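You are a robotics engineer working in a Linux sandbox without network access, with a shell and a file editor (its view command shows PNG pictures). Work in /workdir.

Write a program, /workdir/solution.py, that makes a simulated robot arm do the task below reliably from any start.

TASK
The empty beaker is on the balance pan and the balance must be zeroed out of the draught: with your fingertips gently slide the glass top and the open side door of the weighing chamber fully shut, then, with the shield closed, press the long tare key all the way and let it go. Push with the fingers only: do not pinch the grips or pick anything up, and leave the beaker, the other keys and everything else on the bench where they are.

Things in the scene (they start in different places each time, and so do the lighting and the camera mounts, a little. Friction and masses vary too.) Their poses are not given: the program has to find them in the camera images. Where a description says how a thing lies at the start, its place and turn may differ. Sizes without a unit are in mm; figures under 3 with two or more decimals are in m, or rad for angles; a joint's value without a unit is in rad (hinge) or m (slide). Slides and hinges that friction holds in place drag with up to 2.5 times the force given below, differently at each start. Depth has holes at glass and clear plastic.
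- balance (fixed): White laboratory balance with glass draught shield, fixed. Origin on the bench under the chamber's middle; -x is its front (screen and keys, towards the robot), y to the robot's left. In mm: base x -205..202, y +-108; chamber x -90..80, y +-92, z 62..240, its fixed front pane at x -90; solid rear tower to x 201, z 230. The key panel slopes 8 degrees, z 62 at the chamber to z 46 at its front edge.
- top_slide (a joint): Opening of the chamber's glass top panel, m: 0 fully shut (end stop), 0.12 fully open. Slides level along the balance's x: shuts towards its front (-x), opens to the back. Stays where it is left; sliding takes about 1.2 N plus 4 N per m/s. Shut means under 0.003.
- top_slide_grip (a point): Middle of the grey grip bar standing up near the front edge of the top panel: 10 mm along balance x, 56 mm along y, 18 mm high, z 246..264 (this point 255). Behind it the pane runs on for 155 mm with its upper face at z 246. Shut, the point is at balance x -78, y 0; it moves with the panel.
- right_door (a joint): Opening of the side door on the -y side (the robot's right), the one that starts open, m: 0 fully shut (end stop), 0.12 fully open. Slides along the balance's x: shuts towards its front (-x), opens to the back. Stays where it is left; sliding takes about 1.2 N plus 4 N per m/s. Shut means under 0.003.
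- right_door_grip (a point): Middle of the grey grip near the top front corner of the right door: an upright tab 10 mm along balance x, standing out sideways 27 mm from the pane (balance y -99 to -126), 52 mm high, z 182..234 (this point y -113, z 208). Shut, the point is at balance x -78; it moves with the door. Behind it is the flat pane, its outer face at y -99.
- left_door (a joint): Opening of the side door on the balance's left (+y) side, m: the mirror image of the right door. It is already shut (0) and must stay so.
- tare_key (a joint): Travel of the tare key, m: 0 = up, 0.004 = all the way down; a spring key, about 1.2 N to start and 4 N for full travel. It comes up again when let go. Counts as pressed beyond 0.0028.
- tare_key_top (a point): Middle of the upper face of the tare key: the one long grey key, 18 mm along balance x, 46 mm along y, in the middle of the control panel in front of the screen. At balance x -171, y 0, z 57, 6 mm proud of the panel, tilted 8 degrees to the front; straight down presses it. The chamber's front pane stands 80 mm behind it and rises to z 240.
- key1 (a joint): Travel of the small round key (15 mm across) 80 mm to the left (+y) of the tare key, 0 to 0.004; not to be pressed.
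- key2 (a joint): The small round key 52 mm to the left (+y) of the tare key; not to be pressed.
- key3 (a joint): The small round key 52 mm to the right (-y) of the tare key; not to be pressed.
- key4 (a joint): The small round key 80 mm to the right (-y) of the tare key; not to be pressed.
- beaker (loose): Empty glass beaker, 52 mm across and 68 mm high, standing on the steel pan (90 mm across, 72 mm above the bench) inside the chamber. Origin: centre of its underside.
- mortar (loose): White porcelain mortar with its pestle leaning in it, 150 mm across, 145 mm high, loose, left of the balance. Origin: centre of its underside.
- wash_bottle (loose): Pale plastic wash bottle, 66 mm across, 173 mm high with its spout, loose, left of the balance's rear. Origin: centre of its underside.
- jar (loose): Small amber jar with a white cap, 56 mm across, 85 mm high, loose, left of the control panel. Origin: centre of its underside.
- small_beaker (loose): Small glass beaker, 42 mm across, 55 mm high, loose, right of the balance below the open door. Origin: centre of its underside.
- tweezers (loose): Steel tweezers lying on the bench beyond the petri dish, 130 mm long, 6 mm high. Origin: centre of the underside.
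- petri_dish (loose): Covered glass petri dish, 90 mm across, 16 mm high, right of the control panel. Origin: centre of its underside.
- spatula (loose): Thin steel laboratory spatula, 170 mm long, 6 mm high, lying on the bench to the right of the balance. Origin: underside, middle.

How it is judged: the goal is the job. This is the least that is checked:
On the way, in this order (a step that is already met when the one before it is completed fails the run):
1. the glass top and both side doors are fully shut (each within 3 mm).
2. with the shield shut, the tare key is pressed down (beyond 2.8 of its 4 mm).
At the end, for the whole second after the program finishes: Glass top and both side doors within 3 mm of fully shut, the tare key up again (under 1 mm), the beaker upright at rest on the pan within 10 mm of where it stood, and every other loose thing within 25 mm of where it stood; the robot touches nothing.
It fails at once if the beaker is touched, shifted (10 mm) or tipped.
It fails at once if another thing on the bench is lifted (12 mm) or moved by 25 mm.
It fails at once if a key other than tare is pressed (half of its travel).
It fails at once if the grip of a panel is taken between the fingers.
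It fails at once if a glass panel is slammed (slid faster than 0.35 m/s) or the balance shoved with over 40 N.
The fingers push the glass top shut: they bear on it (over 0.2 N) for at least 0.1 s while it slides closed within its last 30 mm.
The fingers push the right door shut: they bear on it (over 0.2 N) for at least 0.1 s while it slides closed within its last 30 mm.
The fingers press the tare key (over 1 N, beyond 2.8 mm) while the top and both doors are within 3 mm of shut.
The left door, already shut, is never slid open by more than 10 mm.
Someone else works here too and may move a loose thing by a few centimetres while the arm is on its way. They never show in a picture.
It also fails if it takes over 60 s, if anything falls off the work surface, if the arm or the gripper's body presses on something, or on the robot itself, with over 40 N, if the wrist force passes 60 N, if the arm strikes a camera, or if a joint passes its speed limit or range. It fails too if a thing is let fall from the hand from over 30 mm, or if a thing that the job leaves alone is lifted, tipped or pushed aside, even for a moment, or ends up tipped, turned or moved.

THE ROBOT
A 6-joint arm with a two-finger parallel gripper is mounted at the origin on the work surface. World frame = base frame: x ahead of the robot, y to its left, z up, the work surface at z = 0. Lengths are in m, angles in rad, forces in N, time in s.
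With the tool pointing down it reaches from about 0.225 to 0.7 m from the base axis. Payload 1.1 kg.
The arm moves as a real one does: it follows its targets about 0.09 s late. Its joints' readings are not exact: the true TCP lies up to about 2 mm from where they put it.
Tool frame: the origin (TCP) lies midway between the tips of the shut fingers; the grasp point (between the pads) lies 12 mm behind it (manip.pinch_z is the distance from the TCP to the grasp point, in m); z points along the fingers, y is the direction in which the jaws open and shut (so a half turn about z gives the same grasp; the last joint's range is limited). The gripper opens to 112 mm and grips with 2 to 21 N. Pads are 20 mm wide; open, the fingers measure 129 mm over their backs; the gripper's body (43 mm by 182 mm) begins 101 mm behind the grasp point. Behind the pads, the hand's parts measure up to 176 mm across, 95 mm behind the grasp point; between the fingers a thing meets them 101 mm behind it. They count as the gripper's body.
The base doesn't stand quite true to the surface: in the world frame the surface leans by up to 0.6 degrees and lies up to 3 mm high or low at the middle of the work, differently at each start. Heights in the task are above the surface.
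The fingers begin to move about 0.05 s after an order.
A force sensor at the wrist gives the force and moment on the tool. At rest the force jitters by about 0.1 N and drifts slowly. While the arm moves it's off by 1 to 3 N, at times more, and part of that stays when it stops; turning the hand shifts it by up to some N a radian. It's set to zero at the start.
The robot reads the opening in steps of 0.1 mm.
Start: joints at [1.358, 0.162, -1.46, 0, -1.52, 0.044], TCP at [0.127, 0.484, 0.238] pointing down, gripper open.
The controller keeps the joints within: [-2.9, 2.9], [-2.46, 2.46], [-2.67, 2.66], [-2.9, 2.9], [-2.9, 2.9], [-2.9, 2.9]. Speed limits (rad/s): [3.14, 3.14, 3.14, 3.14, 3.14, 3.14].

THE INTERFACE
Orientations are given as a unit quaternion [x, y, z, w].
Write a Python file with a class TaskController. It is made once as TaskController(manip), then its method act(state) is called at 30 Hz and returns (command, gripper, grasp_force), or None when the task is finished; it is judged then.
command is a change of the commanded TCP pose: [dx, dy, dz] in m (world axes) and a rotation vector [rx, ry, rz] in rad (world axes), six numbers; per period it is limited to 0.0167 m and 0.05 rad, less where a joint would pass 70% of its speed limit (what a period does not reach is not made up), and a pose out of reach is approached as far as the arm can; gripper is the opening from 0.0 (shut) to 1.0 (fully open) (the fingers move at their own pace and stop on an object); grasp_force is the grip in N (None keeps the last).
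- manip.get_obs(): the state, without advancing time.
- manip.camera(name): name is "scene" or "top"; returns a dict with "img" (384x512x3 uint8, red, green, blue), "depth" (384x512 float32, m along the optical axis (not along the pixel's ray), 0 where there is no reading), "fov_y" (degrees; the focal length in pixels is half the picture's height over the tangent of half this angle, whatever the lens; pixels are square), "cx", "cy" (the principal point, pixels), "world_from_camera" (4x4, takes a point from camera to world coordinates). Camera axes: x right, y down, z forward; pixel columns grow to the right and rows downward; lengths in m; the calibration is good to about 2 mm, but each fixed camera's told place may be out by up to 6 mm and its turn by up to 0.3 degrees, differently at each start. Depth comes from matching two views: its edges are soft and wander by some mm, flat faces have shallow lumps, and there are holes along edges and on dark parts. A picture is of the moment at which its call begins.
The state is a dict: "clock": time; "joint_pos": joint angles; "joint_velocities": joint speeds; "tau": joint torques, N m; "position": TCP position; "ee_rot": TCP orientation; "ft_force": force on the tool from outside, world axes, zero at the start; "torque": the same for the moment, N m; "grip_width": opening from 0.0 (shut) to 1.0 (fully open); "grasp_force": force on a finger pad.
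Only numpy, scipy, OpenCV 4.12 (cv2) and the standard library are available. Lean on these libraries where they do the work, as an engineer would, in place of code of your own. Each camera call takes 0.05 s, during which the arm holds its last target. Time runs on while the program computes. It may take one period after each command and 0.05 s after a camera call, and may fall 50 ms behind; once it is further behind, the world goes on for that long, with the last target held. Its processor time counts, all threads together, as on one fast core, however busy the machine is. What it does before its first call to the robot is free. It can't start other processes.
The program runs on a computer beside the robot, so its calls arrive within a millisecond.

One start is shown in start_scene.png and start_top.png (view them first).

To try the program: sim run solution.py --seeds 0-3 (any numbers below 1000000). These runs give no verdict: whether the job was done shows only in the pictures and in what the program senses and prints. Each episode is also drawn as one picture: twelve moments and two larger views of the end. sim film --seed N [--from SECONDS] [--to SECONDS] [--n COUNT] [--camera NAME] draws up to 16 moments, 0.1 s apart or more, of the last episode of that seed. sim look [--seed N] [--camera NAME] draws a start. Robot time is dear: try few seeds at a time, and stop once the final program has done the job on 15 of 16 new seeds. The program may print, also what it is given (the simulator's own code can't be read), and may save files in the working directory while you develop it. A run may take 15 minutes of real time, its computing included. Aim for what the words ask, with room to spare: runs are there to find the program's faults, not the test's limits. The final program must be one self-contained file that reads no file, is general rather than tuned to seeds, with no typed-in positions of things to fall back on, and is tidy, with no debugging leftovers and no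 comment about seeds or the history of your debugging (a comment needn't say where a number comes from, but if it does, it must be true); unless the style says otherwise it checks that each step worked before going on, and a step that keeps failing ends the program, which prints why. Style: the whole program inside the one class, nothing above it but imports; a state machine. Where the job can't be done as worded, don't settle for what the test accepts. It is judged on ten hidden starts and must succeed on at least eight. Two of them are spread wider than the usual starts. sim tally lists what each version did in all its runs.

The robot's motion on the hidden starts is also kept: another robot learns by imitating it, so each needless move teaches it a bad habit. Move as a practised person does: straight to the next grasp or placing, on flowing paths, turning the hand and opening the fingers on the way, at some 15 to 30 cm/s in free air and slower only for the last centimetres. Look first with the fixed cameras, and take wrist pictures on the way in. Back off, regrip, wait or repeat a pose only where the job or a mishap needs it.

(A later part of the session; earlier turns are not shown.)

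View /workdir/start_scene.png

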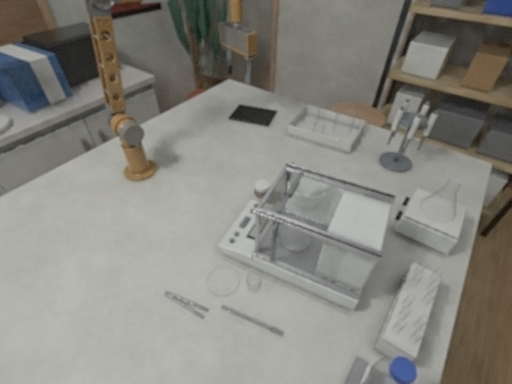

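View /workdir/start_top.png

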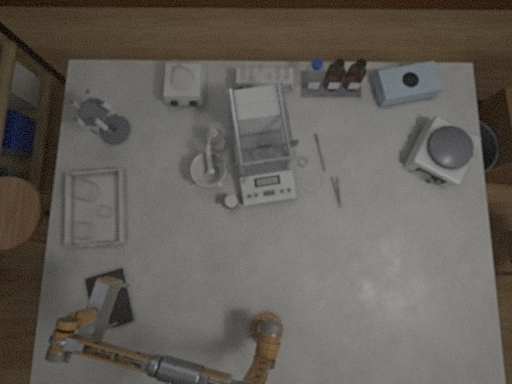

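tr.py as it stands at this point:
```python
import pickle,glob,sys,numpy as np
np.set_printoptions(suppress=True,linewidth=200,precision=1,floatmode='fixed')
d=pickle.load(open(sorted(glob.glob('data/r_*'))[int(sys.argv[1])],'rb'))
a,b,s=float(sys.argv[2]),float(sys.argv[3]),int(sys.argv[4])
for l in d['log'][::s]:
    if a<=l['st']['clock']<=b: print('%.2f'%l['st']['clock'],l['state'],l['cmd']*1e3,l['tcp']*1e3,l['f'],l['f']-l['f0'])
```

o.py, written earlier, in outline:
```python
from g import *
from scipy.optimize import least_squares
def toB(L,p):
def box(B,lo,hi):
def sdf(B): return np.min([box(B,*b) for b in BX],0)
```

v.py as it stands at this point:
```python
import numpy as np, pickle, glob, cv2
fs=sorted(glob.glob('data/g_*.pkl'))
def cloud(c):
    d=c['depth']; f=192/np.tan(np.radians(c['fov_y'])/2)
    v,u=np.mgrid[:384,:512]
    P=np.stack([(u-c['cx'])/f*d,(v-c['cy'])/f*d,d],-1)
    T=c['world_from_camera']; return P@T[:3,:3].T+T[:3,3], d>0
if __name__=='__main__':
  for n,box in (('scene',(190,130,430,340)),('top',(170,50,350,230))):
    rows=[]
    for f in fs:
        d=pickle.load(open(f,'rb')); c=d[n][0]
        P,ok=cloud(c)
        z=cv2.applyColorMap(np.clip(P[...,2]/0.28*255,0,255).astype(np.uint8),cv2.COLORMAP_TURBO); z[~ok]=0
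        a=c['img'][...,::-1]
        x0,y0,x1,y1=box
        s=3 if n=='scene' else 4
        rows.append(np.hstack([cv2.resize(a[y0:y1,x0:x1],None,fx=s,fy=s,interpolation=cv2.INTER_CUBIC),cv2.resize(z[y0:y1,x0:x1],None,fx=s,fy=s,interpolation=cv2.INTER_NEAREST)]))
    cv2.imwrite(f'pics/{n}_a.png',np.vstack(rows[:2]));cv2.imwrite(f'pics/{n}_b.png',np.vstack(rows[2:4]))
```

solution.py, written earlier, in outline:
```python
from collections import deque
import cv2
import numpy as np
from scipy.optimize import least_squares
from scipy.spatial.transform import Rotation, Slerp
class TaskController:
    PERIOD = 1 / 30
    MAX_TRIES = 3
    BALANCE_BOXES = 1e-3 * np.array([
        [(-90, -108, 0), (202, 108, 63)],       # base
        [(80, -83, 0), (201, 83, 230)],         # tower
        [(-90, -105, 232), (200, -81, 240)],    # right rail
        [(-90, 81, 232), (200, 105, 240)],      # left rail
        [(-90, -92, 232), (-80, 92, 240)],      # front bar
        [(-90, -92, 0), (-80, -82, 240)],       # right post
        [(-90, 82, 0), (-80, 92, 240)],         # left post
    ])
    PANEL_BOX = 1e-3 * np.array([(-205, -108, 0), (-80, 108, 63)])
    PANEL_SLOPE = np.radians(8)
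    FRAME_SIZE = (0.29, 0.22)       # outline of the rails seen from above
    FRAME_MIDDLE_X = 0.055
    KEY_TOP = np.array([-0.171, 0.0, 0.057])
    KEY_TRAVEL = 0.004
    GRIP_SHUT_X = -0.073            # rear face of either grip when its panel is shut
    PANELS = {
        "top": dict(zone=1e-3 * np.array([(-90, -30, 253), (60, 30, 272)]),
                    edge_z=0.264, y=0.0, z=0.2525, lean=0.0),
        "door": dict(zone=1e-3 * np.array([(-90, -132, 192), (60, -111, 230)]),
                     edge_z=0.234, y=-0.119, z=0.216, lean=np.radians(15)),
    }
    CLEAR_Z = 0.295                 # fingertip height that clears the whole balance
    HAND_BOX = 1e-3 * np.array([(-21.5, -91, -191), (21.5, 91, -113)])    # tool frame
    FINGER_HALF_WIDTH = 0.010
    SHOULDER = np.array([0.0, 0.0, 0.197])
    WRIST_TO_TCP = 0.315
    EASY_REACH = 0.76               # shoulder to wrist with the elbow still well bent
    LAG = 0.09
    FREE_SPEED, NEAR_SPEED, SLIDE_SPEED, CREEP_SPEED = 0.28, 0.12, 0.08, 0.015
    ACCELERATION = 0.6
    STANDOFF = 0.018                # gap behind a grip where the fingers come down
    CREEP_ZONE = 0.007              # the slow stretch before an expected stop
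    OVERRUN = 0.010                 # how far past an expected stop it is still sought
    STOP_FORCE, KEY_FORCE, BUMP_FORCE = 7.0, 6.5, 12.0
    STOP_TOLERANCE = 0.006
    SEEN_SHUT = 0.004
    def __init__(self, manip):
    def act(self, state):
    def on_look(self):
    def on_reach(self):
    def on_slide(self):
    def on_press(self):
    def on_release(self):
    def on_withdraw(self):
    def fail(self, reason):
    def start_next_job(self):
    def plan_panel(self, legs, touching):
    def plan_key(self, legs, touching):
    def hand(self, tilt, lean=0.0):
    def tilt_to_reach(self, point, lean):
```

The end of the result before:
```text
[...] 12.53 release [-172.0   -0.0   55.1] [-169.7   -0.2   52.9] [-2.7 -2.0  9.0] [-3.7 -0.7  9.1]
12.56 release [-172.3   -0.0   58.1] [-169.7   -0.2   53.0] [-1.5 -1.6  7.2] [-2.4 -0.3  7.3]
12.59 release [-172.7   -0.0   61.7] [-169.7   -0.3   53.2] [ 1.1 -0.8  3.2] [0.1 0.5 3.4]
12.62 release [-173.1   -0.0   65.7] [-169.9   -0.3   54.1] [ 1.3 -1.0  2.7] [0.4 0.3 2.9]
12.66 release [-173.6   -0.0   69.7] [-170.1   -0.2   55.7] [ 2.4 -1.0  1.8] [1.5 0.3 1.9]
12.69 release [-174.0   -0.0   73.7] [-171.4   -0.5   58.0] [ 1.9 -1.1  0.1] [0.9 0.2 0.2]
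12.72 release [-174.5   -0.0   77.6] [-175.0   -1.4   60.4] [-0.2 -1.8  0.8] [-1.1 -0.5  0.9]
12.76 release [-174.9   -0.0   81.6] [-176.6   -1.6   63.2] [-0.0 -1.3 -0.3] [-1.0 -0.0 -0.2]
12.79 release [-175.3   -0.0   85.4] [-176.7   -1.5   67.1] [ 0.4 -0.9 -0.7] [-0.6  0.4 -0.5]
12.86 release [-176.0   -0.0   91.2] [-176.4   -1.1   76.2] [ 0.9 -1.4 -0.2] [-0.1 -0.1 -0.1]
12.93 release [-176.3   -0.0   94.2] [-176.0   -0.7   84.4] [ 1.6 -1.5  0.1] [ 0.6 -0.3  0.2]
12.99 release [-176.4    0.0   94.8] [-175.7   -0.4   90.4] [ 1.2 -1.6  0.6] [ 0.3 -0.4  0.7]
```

```bash
cd /workdir; sim run dev.py --seeds 1-3 | grep -v drawn; cat > lag.py <<'E'
import pickle,glob,sys,numpy as np
from scipy.spatial.transform import Rotation as R
np.set_printoptions(suppress=True,linewidth=200,precision=1,floatmode='fixed')
for f in sorted(glob.glob('data/r_*'))[-int(sys.argv[1]):]:
    d=pickle.load(open(f,'rb'));L=d['log']
    t=np.array([l['st']['clock'] for l in L]);C=np.array([l['pos'] for l in L]);M=np.array([l['st']['position'] for l in L])
    print(d['pics'][0][0]['position']*1e3,d['pics'][1][0]['position']*1e3,M[0]*1e3)
    for dl in (.09,.1):
        E=(M-np.c_[tuple(np.interp(t-dl,t+1/60,c) for c in C.T)])*1e3
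        print(dl,[E[(t>a)&(t<a+.5)].mean(0) for a in np.arange(.5,5,.5)])
    print('rot',np.degrees((R.from_quat(L[-1]['st']['ee_rot'])*R.from_quat(L[-1]['rot']).inv()).as_rotvec()))
E
python3 lag.py 4 | sed 's/array//g'
```

```text
seed 1: ran (15.23 s)
  peaks (forces smoothed over 0.04 s; joint_speed as a share of its limit): {'wrist_N': 9.38, 'joint_speed': 0.21}
  printed:
    0.0 reach top tcp [-463.7  381.6  229.9] cmd-tcp [ 0.3 -0.2  0.1] open [47.  78.6]
    3.15 slide top tcp [  3.    1.  256.9] cmd-tcp [-11.   -1.   -2.2] open [47.  78.6]
    4.95 reach door tcp [-64.6   1.7 259.7] cmd-tcp [-5.6 -1.9 -4.8] open [ 0.  78.6]
    6.55 slide door tcp [  37.2 -113.9  221. ] cmd-tcp [-11.1  -5.1  -1.7] open [ 0.  78.6]
    Step 'door' failed (try 1 of 3): no end stop was felt.
    8.75 withdraw door tcp [ -62.1 -118.3  224.7] cmd-tcp [-4.9 -0.7 -5.4] open [ 0.  78.6]
    10.68 look door tcp [-167.8   30.7  299.3] cmd-tcp [-3.2 -0.7 -4.3] open [ 0.  78.6]
    10.72 reach key tcp [-168.2   30.6  299.4] cmd-tcp [-0.1 -0.4 -0.1] open [0.7 1.6]
    12.5 press key tcp [-175.4    0.6   66.7] cmd-tcp [ 0.4 -0.6 -5.1] open [0.8 1.3]
    13.33 release key tcp [-174.3    0.6   53. ] cmd-tcp [-0.7 -0.6 -3.1] open [0.8 1.3]
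    Shield shut and tare pressed.
    13.93 done key tcp [-180.2   -0.4   92. ] cmd-tcp [0.2 0.4 2.5] open [0.8 1.3]
    origin [ 0.66   0.214 -0.   ] yaw 12.8 camerr [-0.3  3.9 -2. ] stops [-4.]
seed 2: ran (13.83 s)
  peaks (forces smoothed over 0.04 s; joint_speed as a share of its limit): {'wrist_N': 10.63, 'joint_speed': 0.23}
  printed:
    0.0 reach top tcp [-656.9  329.8  238.3] cmd-tcp [ 0.4 -0.2  0.1] open [79.3 84.3]
    3.72 slide top tcp [ 34.1  -0.4 253.4] cmd-tcp [-8.4  0.4  2.4] open [79.3 84.3]
    5.65 reach door tcp [-61.   -0.4 256.7] cmd-tcp [-4.4  0.2 -0.8] open [ 0.  84.3]
    7.25 slide door tcp [  39.3 -115.5  215.7] cmd-tcp [-8.2 -3.5  3. ] open [ 0.  84.3]
    9.28 reach key tcp [ -60.4 -119.3  220. ] cmd-tcp [-4.4  0.1 -1.3] open [0. 0.]
    11.4 press key tcp [-172.4   -1.4   67.3] cmd-tcp [-0.4  1.4 -5.6] open [-1.5  0.4]
    11.93 release key tcp [-171.6   -1.3   57.3] cmd-tcp [-1.2  1.3 -2.6] open [-1.5  0.4]
    Shield shut and tare pressed.
    12.53 done key tcp [-177.3   -0.7   96.8] cmd-tcp [-0.5  0.7  2.5] open [-1.5  0.4]
    origin [ 0.705  0.033 -0.004] yaw -11.5 camerr [ 3.7 -4.6 -1.6] stops [-1.4 -2.2]
seed 3: ran (14.1 s)
  peaks (forces smoothed over 0.04 s; joint_speed as a share of its limit): {'wrist_N': 9.52, 'joint_speed': 0.23}
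  printed:
    0.0 reach top tcp [-531.   484.7  244. ] cmd-tcp [ 0.3 -0.3  0.1] open [64.7 92.6]
    3.62 slide top tcp [ 1.630e+01 -2.000e-01  2.535e+02] cmd-tcp [-7.7  0.2  1. ] open [64.7 92.6]
    5.32 reach door tcp [-63.4   0.3 256.6] cmd-tcp [-2.7 -0.6 -1.8] open [ 0.  92.6]
    6.92 slide door tcp [  50.4 -115.3  219.1] cmd-tcp [-7.9 -3.7  0.6] open [ 0.  92.6]
    9.15 reach key tcp [ -60.7 -120.5  221.9] cmd-tcp [-3.6  1.3 -2.2] open [0. 0.]
    11.27 press key tcp [-175.2   -0.9   69.5] cmd-tcp [ 0.7  0.9 -7.7] open [ 0.4 -0.3]
    12.2 release key tcp [-174.3   -0.8   53.2] cmd-tcp [-0.2  0.8 -4.4] open [ 0.4 -0.3]
    Shield shut and tare pressed.
    12.8 done key tcp [-180.2   -0.9   92.3] cmd-tcp [0.8 0.9 1. ] open [ 0.4 -0.3]
    origin [ 0.684  0.025 -0.001] yaw 2.7 camerr [ 1.9 -1.3 -0.7] stops [-2.6 -4.2]
3 run
[126.2 484.2 238.3] [126.1 484.1 238.4] [126.1 484.0 238.4]
0.09 [([-0.9,  1.6,  0.9]), ([-1.8,  0.5,  0.7]), ([-3.8, -0.4, -0.3]), ([-4.7,  0.4,  0.8]), ([-4.7,  0.9,  1.2]), ([-4.1, -0.4,  1.8]), ([ 0.8, -1.6,  0.6]), ([ 4.2, -2.3, -1.1]), ([ 2.0, -1.4, -0.0])]
0.1 [([ 0.8, -0.0,  1.5]), ([ 0.2, -1.4,  1.2]), ([-1.9, -2.3, -0.1]), ([-2.7, -1.5,  0.7]), ([-2.7, -1.0,  1.1]), ([-3.0, -1.4,  1.4]), ([ 0.6, -1.6, -0.2]), ([ 3.4, -2.1, -1.1]), ([ 1.3, -1.3, -0.0])]
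rot [-0.2  0.2 -0.0]
[127.5 484.4 236.7] [127.4 484.4 236.7] [127.5 484.4 236.7]
0.09 [([-2.6,  0.9,  2.0]), ([-2.7, -1.7,  1.0]), ([-4.7, -2.5,  1.6]), ([-5.4, -2.6,  1.9]), ([-5.7, -1.5,  2.1]), ([-3.6, -2.0,  3.2]), ([ 1.2,  0.1, -0.4]), ([3.5, 0.8, 0.2]), ([0.2, 0.5, 1.5])]
0.1 [([-0.5, -0.7,  2.6]), ([-0.5, -3.4,  1.4]), ([-2.5, -4.3,  1.7]), ([-3.2, -4.3,  1.9]), ([-3.6, -3.2,  2.1]), ([-3.1, -2.3,  2.5]), ([ 0.5,  0.1, -0.5]), ([2.7, 0.8, 0.2]), ([0.0, 0.5, 1.5])]
rot [-0.2  0.0  0.1]
[126.5 484.6 238.3] [126.5 484.6 238.3] [126.5 484.6 238.3]
0.09 [([-1.8,  0.6,  0.9]), ([-2.9, -0.7,  0.2]), ([-4.8, -1.3,  0.3]), ([-5.3, -0.6,  0.7]), ([-5.3, -0.0,  1.0]), ([-3.9, -2.4,  1.6]), ([ 1.1, -1.1, -0.8]), ([ 4.4,  0.0, -1.7]), ([ 1.9, -0.1,  0.1])]
0.1 [([ 0.3, -1.0,  1.5]), ([-0.7, -2.4,  0.6]), ([-2.5, -3.0,  0.4]), ([-3.1, -2.3,  0.6]), ([-3.1, -1.7,  0.9]), ([-3.2, -3.0,  1.1]), ([ 0.6, -1.0, -1.2]), ([ 3.7,  0.2, -1.7]), ([1.3, 0.0, 0.1])]
rot [-0.2  0.2  0.1]
[124.5 482.0 233.9] [124.4 482.1 233.9] [124.5 482.0 233.9]
0.09 [([-0.6,  1.2,  2.0]), ([-1.7,  0.6,  3.6]), ([-2.6,  0.9,  4.8]), ([-2.6,  0.9,  5.0]), ([ 0.8, -0.6,  6.3]), ([3.5, 2.1, 2.8]), ([5.7, 3.3, 3.5]), ([2.7, 2.5, 4.4]), ([3.1, 2.5, 4.9])]
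0.1 [([1.7, 0.0, 2.7]), ([ 0.7, -0.7,  4.0]), ([-0.1, -0.4,  4.8]), ([-0.2, -0.3,  4.9]), ([ 1.2, -0.7,  5.5]), ([2.9, 2.0, 2.6]), ([5.2, 3.2, 3.5]), ([2.6, 2.5, 4.4]), ([3.0, 2.4, 4.9])]
rot [-0.0  0.0 -0.0]
```

```bash
cd /workdir; for i in -1 -2 -3; do python3 - $i <<'E'
import pickle,glob,sys
d=pickle.load(open(sorted(glob.glob('data/r_*'))[int(sys.argv[1])],'rb'));print(sys.argv[1],d['origin'])
E
done; python3 tr.py -2 11.2 12.4 1; echo; python3 tr.py -2 3.4 4.3 2;echo; python3 tr.py -2 5.3 5.9 2
```

```bash
cd /workdir; cat > hv.py <<'E'
import pickle,glob,sys,numpy as np,cv2
from scipy.spatial.transform import Rotation as R
from solution import TaskController as T
from o import ortho
rows=[]
for f in sorted(glob.glob('data/r_*'))[-4:]:
    d=pickle.load(open(f,'rb'));row=[]
    for o,c in (d['pics'][2],d['pics'][-1]):
        P=T.cloud(c)+d['err'];L=R.from_quat(o['ee_rot']).inv().apply(P-o['position'])*1e3
        L=L[(abs(L[:,0])<45)&(abs(L[:,1])<110)&(L[:,2]<10)&(L[:,2]>-220)];L[:,2]*=-1
        row+=[ortho(L,0,2,L[:,1]/200+.5,(-40,40,80,220),3),ortho(L,1,2,L[:,0]/50+.5,(-110,110,80,220),3)]
    rows.append(np.hstack(row))
cv2.imwrite('pics/hand.png',np.vstack(rows))
E
python3 hv.py
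```

View /workdir/pics/hand.png

```text
-1 [ 6.59821479e-01  2.13560514e-01 -2.29749469e-04]
-2 [ 0.70498211  0.03320155 -0.00397677]
-3 [ 0.68351751  0.02541405 -0.00133641]
11.20 reach [-172.8   -0.0   75.1] [-170.9   -2.0   90.3] [-0.2  0.2  1.1] [-0.4  0.6  1.0]
11.23 reach [-172.8   -0.0   71.3] [-171.2   -1.5   86.4] [-0.5 -0.3  0.2] [-0.7  0.1  0.1]
11.27 reach [-172.8    0.0   68.1] [-171.5   -1.2   82.2] [-0.4  0.0 -0.0] [-0.6  0.4 -0.1]
11.30 reach [-172.8   -0.0   65.5] [-171.7   -1.2   78.0] [-0.7 -0.3  0.3] [-0.9  0.1  0.2]
11.33 reach [-172.8   -0.0   63.6] [-171.9   -1.2   74.0] [-1.1 -0.8 -0.8] [-1.3 -0.4 -0.9]
11.37 reach [-172.8   -0.0   62.4] [-172.2   -1.3   70.4] [-0.5 -1.1 -0.5] [-0.7 -0.7 -0.7]
11.40 press [-172.8   -0.0   61.8] [-172.4   -1.4   67.3] [-0.3 -0.6  0.0] [ 0.3 -0.4 -0.1]
11.43 press [-172.8   -0.0   61.3] [-172.5   -1.4   65.0] [-0.2  0.1 -0.2] [ 0.4  0.3 -0.4]
11.47 press [-172.8    0.0   60.8] [-172.6   -1.4   63.3] [-0.2 -0.5 -0.4] [ 0.4 -0.3 -0.5]
11.50 press [-172.8   -0.0   60.3] [-172.5   -1.4   62.3] [-0.4 -0.7 -0.3] [ 0.2 -0.5 -0.5]
11.53 press [-172.8   -0.0   59.8] [-172.3   -1.3   61.6] [-0.2 -0.4 -0.3] [ 0.4 -0.2 -0.4]
11.57 press [-172.8    0.0   59.3] [-172.2   -1.3   61.2] [-0.8 -0.6  0.6] [-0.2 -0.4  0.5]
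11.60 press [-172.8    0.0   58.8] [-172.1   -1.3   61.0] [-1.4 -0.6  1.3] [-0.8 -0.4  1.1]
11.63 press [-172.8    0.0   58.3] [-172.1   -1.3   60.6] [-1.4 -0.6  1.2] [-0.8 -0.4  1.1]
11.67 press [-172.8    0.0   57.8] [-172.0   -1.3   60.2] [-1.3 -0.9  1.6] [-0.7 -0.7  1.5]
11.70 press [-172.8   -0.0   57.3] [-172.0   -1.3   59.8] [-1.5 -1.0  2.1] [-0.9 -0.8  1.9]
11.73 press [-172.8    0.0   56.8] [-171.9   -1.3   59.4] [-1.5 -0.9  2.4] [-0.9 -0.7  2.2]
11.77 press [-172.8   -0.0   56.3] [-171.9   -1.3   59.0] [-1.6 -0.8  3.0] [-1.0 -0.6  2.9]
11.80 press [-172.8   -0.0   55.8] [-171.8   -1.3   58.6] [-2.0 -0.8  3.3] [-1.4 -0.6  3.2]
11.83 press [-172.8    0.0   55.3] [-171.7   -1.3   58.1] [-1.6 -1.2  3.5] [-1.0 -1.0  3.4]
11.87 press [-172.8    0.0   54.8] [-171.7   -1.3   57.7] [-1.7 -1.0  3.6] [-1.1 -0.8  3.5]
11.90 press [-172.8    0.0   54.3] [-171.6   -1.3   57.3] [-2.7 -1.1  6.2] [-2.1 -0.9  6.0]
11.93 release [-172.8    0.0   54.7] [-171.6   -1.3   57.3] [-3.3 -1.3  7.1] [-2.7 -1.1  7.0]
11.97 release [-172.9    0.0   55.6] [-171.6   -1.3   57.2] [-4.0 -1.6  8.1] [-3.4 -1.4  7.9]
12.00 release [-173.1    0.0   57.2] [-171.6   -1.3   57.2] [-3.9 -1.7  8.1] [-3.3 -1.5  7.9]
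12.03 release [-173.4    0.0   59.6] [-171.6   -1.3   57.2] [-3.9 -1.8  8.1] [-3.3 -1.6  8.0]
12.07 release [-173.7    0.0   62.5] [-171.6   -1.3   57.3] [-3.1 -1.5  6.8] [-2.5 -1.3  6.7]
12.10 release [-174.1    0.0   66.2] [-171.7   -1.3   57.4] [-0.8 -0.5  3.2] [-0.2 -0.3  3.1]
12.13 release [-174.6    0.0   70.2] [-171.8   -1.3   58.2] [0.3 0.1 2.0] [0.9 0.3 1.9]
12.17 release [-175.0    0.0   74.1] [-172.1   -1.3   60.0] [0.5 0.4 0.7] [1.1 0.6 0.5]
12.20 release [-175.4    0.0   78.1] [-172.6   -1.3   62.2] [ 1.4 -0.4 -0.1] [ 2.0 -0.2 -0.3]
12.23 release [-175.9    0.0   82.1] [-175.4   -2.1   64.7] [ 2.3 -0.5 -0.3] [ 2.9 -0.3 -0.5]
12.27 release [-176.3    0.0   86.1] [-177.6   -2.6   67.6] [-0.1 -1.3 -0.7] [ 0.5 -1.1 -0.8]
12.30 release [-176.8    0.0   89.9] [-177.8   -2.4   71.4] [ 0.0 -0.4 -0.4] [ 0.6 -0.2 -0.5]
12.33 release [-177.1    0.0   93.1] [-177.9   -2.0   75.8] [ 0.2 -0.2  0.0] [ 0.8  0.0 -0.1]
12.37 release [-177.4    0.0   95.6] [-177.8   -1.5   80.4] [-0.9  0.1 -0.3] [-0.3  0.3 -0.4]
12.40 release [-177.6    0.0   97.5] [-177.7   -1.1   84.9] [-0.6  0.4  0.6] [0.0 0.6 0.5]

3.42 reach [ 37.7  -0.0 269.3] [ 34.6  -2.8 284.0] [-0.1 -0.3 -0.1] [-0.1 -0.3 -0.1]
3.48 reach [ 37.7   0.0 262.3] [ 38.0  -5.1 278.1] [-0.3 -1.3  0.6] [-0.3 -1.3  0.6]
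3.55 reach [ 36.6  -0.0 258.1] [ 38.6  -3.6 270.3] [0.2 0.0 0.1] [0.2 0.0 0.1]
3.62 reach [ 33.5  -0.0 256.0] [ 38.2  -2.1 262.5] [-0.6 -1.2  0.3] [-0.6 -1.2  0.3]
3.68 reach [ 28.4   0.0 255.8] [ 36.0  -0.9 255.4] [-0.0 -1.4 -0.1] [-0.0 -1.4 -0.1]
3.75 slide [ 23.0  -0.0 255.8] [ 32.7  -0.0 252.8] [ 1.7 -1.2  0.9] [ 1.7 -0.2  0.5]
3.82 slide [ 17.7   0.0 255.8] [ 27.4   0.2 252.9] [-0.4 -0.0  0.5] [-0.3  0.9  0.1]
3.88 slide [ 12.4   0.0 255.8] [ 22.1   0.6 253.0] [-0.5 -0.0  0.4] [-0.5  0.9 -0.0]
3.95 slide [  7.0  -0.0 255.8] [ 18.1   1.0 253.4] [ 1.9 -0.3 -0.7] [ 1.9  0.7 -1.1]
4.02 slide [  1.7   0.0 255.8] [ 15.1   0.8 254.0] [ 2.8  1.2 -1.5] [ 2.8  2.2 -1.9]
4.08 slide [ -3.6  -0.0 255.8] [  9.4   0.9 254.0] [ 2.8 -0.6 -0.9] [ 2.8  0.3 -1.3]
4.15 slide [ -9.0  -0.0 255.8] [  4.2   0.9 254.1] [ 1.9  0.1 -0.9] [ 1.9  1.0 -1.4]
4.22 slide [-14.3   0.0 255.8] [ -1.2   0.9 254.1] [ 2.6  0.5 -1.1] [ 2.7  1.4 -1.5]
4.28 slide [-19.6  -0.0 255.8] [ -6.5   0.9 254.1] [ 3.1  0.8 -0.8] [ 3.1  1.7 -1.2]

5.35 slide [-61.8   0.0 255.8] [-59.2  -0.2 256.5] [2.0 2.0 0.1] [ 2.0  2.9 -0.3]
5.42 slide [-62.8   0.0 255.8] [-60.2  -0.3 256.5] [1.6 2.2 0.4] [ 1.6  3.2 -0.0]
5.48 slide [-63.8   0.0 255.8] [-60.9  -0.5 256.6] [ 3.0  2.1 -0.5] [ 3.0  3.1 -0.9]
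5.55 slide [-64.8   0.0 255.8] [-60.9  -0.5 256.6] [ 5.5  2.2 -1.0] [ 5.5  3.1 -1.5]
5.62 slide [-65.8  -0.0 255.8] [-61.0  -0.4 256.7] [ 7.4  2.5 -1.5] [ 7.4  3.4 -1.9]
5.68 reach [-64.8  -0.7 256.3] [-61.0  -0.4 256.7] [ 9.4  2.6 -2.3] [ 9.5  3.5 -2.8]
5.75 reach [-61.8  -3.0 257.7] [-61.0  -0.4 256.7] [ 9.5  2.8 -2.1] [ 9.6  3.7 -2.5]
5.82 reach [-56.9  -6.7 260.2] [-61.0  -0.5 256.8] [ 7.8  4.4 -3.0] [ 7.9  5.3 -3.4]
5.88 reach [-51.1 -11.8 262.5] [-61.4  -3.3 258.1] [1.2 1.0 0.2] [ 1.3  2.0 -0.2]
```

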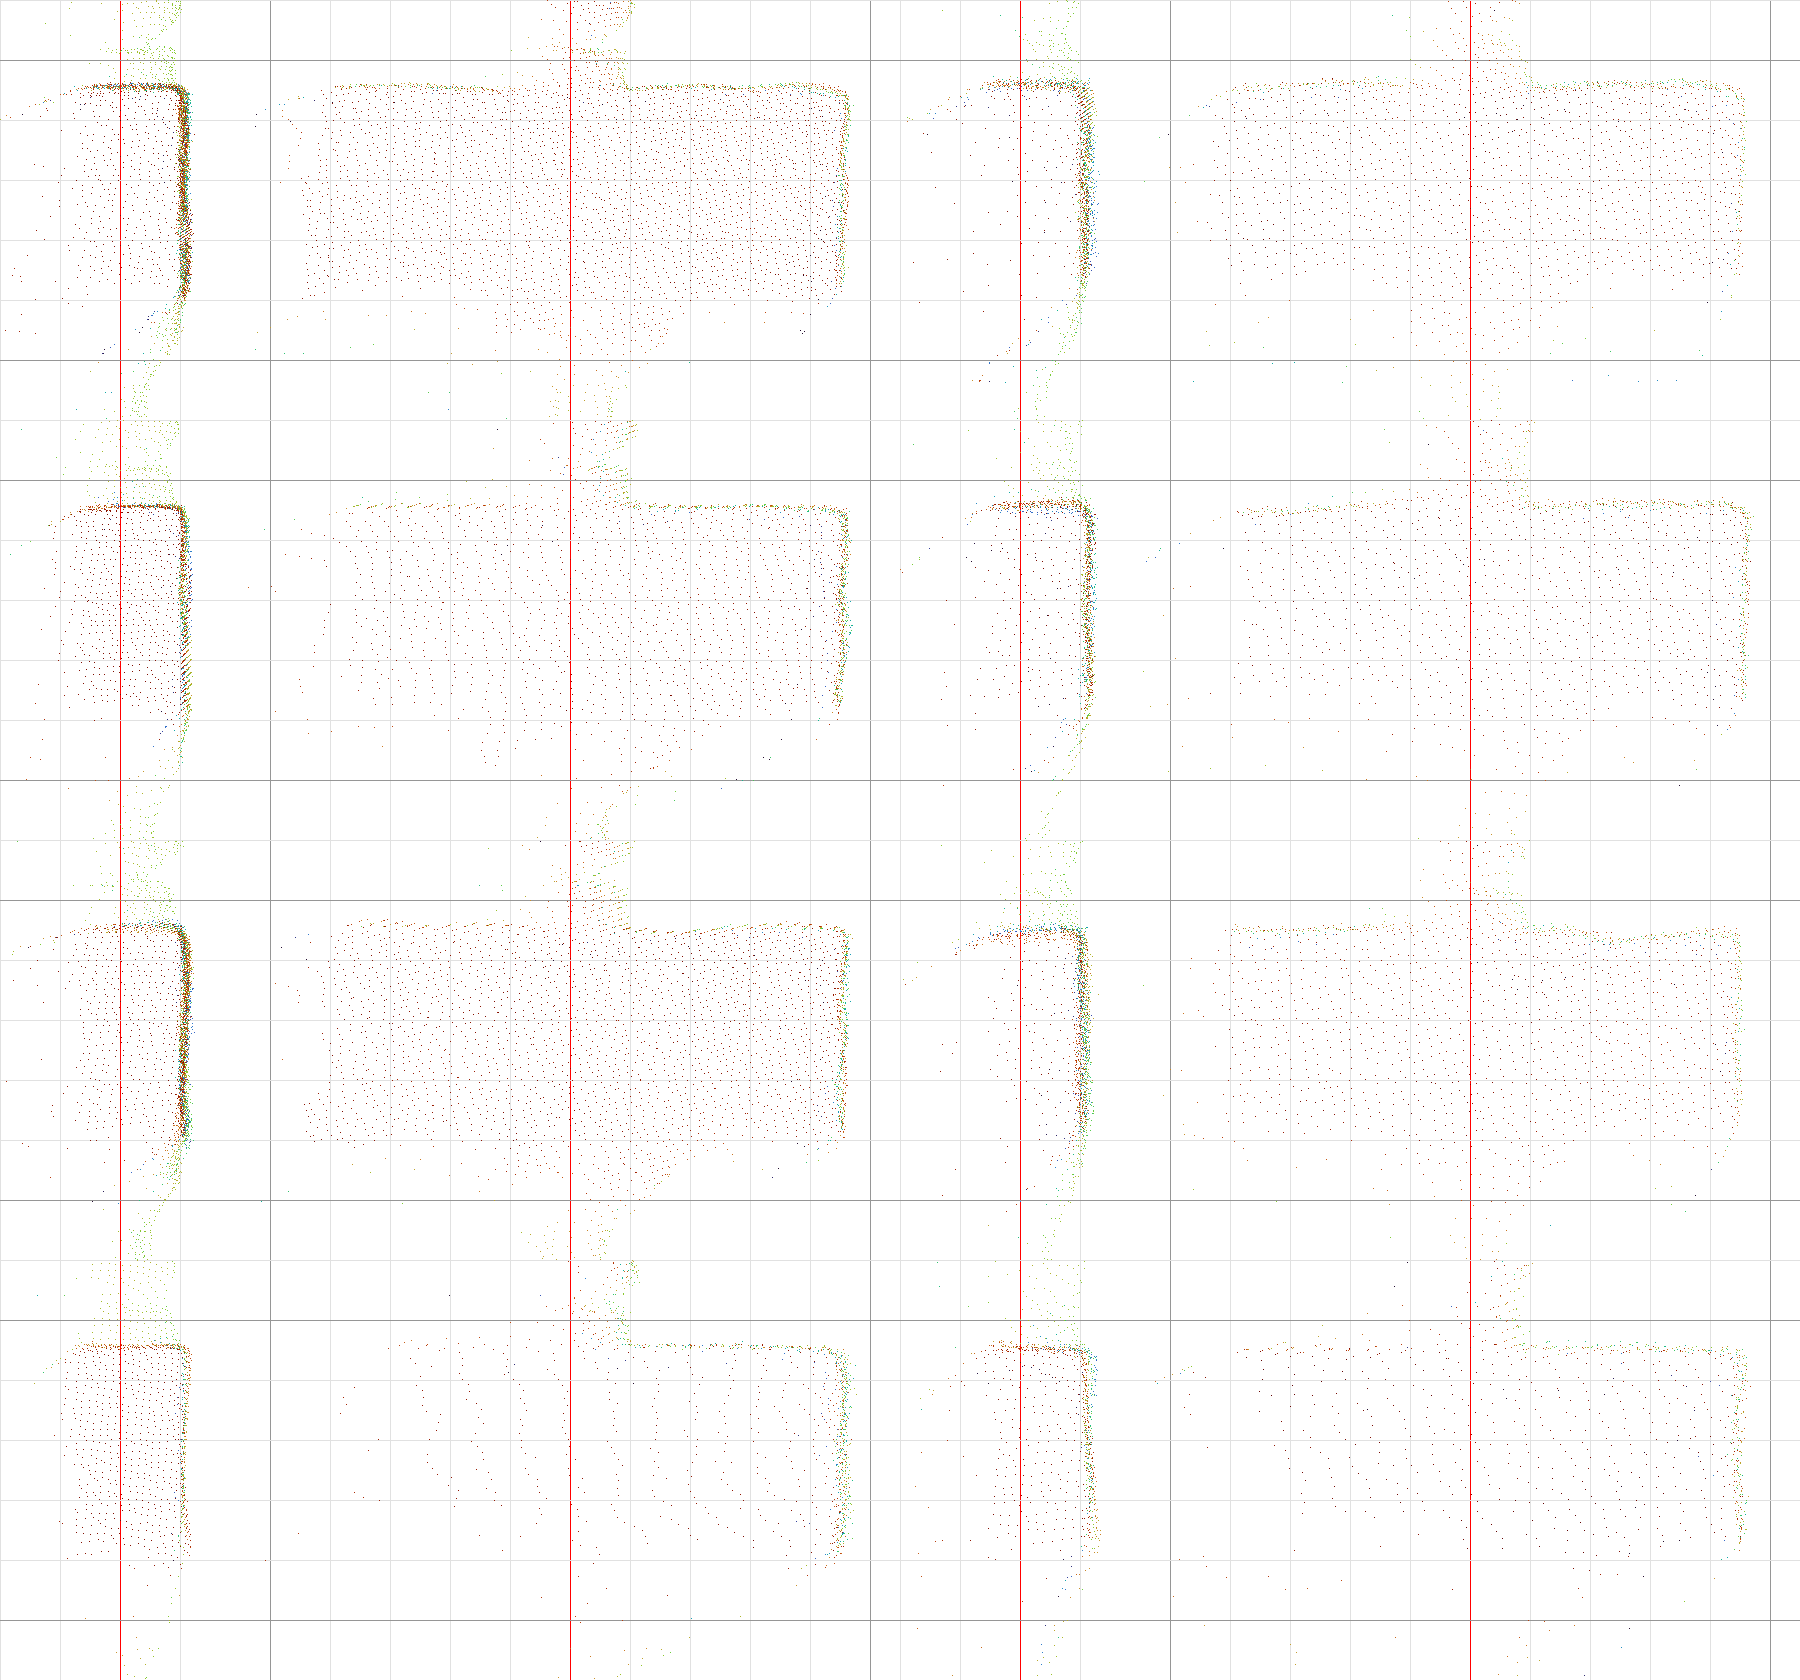

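```bash
cd /workdir; cat > zz.py <<'E'
import pickle,glob,sys,numpy as np,cv2
from scipy.spatial.transform import Rotation as R
from solution import TaskController as T
np.set_printoptions(suppress=True,linewidth=200,precision=1,floatmode='fixed')
ims=[]
for f in sorted(glob.glob('data/r_*'))[-4:]:
    d=pickle.load(open(f,'rb'));c=T(None);ax=R.from_quat(d['axes'])
    kz=[l['tcp'][2] for l in d['log'] if l['state']=='release'][0]
    print(d['origin']*1e3,'keyerr %.1f'%(kz*1e3-53),'stops',np.array(d['stops'])*1e3)
    for o,v in d['pics'][:2]:
        B=ax.inv().apply(T.cloud(v)-d['origin'])*1e3
        m=lambda lo,hi,a=2:np.median(T.inside(B,[lo,hi])[:,a]) if len(T.inside(B,[lo,hi]))>5 else np.nan
        p=T.inside(B,[(-160,-90,30),(-100,90,75)])
        print('  tower',np.array([m((100,-60,220),(190,60,240))-230, m((-80,-100,232),(190,-85,250))-240,np.median(p[:,2]-62-(p[:,0]+90)*.1405),m((-300,-250,-10),(250,-130,10)),m((-350,-150,-10),(-240,150,10))]),'rear,side,tside',np.array([m((190,-60,20),(215,60,210),0),m((-180,-120,15),(180,-100,40),1),m((100,-95,90),(190,-70,190),1)]))
    row=[]
    for o,v in d['pics'][:2]:
        from v import cloud
        P,ok=cloud(v);z=ax.inv().apply(P.reshape(-1,3)-d['origin'])[:,2].reshape(384,512);z[~ok]=0
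        row.append(cv2.applyColorMap(np.clip(cv2.medianBlur(z.astype(np.float32),5)/.01*255+128,0,255).astype(np.uint8),cv2.COLORMAP_TURBO))
    ims.append(np.vstack(row))
    class M:
        def get_obs(s): return o
        def camera(s,n): return v
    for o,v in d['pics']:
        e=T(M()).measure_camera_error();print('   hand',None if e is None else ax.inv().apply(e)*1e3,o['position'].round(2)*1e3)
cv2.imwrite('pics/pl.png',np.hstack(ims))
E
python3 zz.py
```

View /workdir/pics/pl.png

```text
[644.8 -49.9  10.6] keyerr -0.0 stops [-0.4 -0.3]
  tower [-1.2 -2.0 -0.6  0.1 -0.4] rear,side,tside [ 201.7 -108.5  -83.4]
  tower [-0.9 -2.1 -0.1  0.1 -0.1] rear,side,tside [ 201.7 -108.3  -82.4]
   hand [ -4.1   3.6 -13.1] [130.0 480.0 240.0]
   hand [ -3.3   2.6 -14.0] [130.0 480.0 240.0]
   hand [ -0.2   2.2 -10.1] [650.0 -40.0 310.0]
   hand [ -0.7   1.0 -10.7] [480.0 -10.0 100.0]
[683.5  25.4  -1.3] keyerr 0.2 stops [-2.6 -4.2]
  tower [-1.1 -1.6 -0.4  0.1 -0.1] rear,side,tside [ 202.0 -108.7  -82.8]
  tower [-0.9 -1.5  0.2  0.2  0.1] rear,side,tside [ 202.1 -108.4  -83.2]
   hand [0.3 2.3 2.3] [130.0 480.0 240.0]
   hand [-0.0  2.7  2.4] [130.0 480.0 240.0]
   hand [ 1.8 -1.3 -0.7] [670.0  50.0 300.0]
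   hand [ 0.4 -1.0 -1.2] [510.0  10.0 100.0]
[705.0  33.2  -4.0] keyerr 4.3 stops [-1.4 -2.2]
  tower [ 1.0 -0.6  1.0 -0.1 -0.1] rear,side,tside [ 202.1 -108.7  -82.9]
  tower [ 0.8 -0.3  0.7  0.0 -0.2] rear,side,tside [ 202.4 -108.5  -82.7]
   hand [ 6.6 -5.3 -1.5] [130.0 480.0 240.0]
   hand [ 7.0 -4.8 -0.6] [130.0 480.0 240.0]
   hand [ 4.5 -3.8 -1.6] [710.0  40.0 290.0]
   hand [ 5.2 -5.5  0.6] [540.0  50.0 100.0]
[659.8 213.6  -0.2] keyerr 0.0 stops [-4.0]
  tower [-0.9 -0.6  0.5  0.1  0.7] rear,side,tside [ 204.7 -108.4  -83.3]
  tower [-0.4 -0.8 -0.6 -0.0  0.2] rear,side,tside [ 203.0 -108.3  -83.0]
   hand [-3.0  6.8 -0.4] [120.0 480.0 230.0]
   hand [-1.7  6.9 -0.3] [120.0 480.0 230.0]
   hand [ 0.6  3.9 -2.0] [640.0 230.0 300.0]
   hand [ 0.3  3.0 -0.1] [490.0 210.0 300.0]
   hand [-0.6  3.7 -0.2] [490.0 210.0 300.0]
   hand [-1.0  2.5 -1.6] [490.0 180.0 100.0]
```

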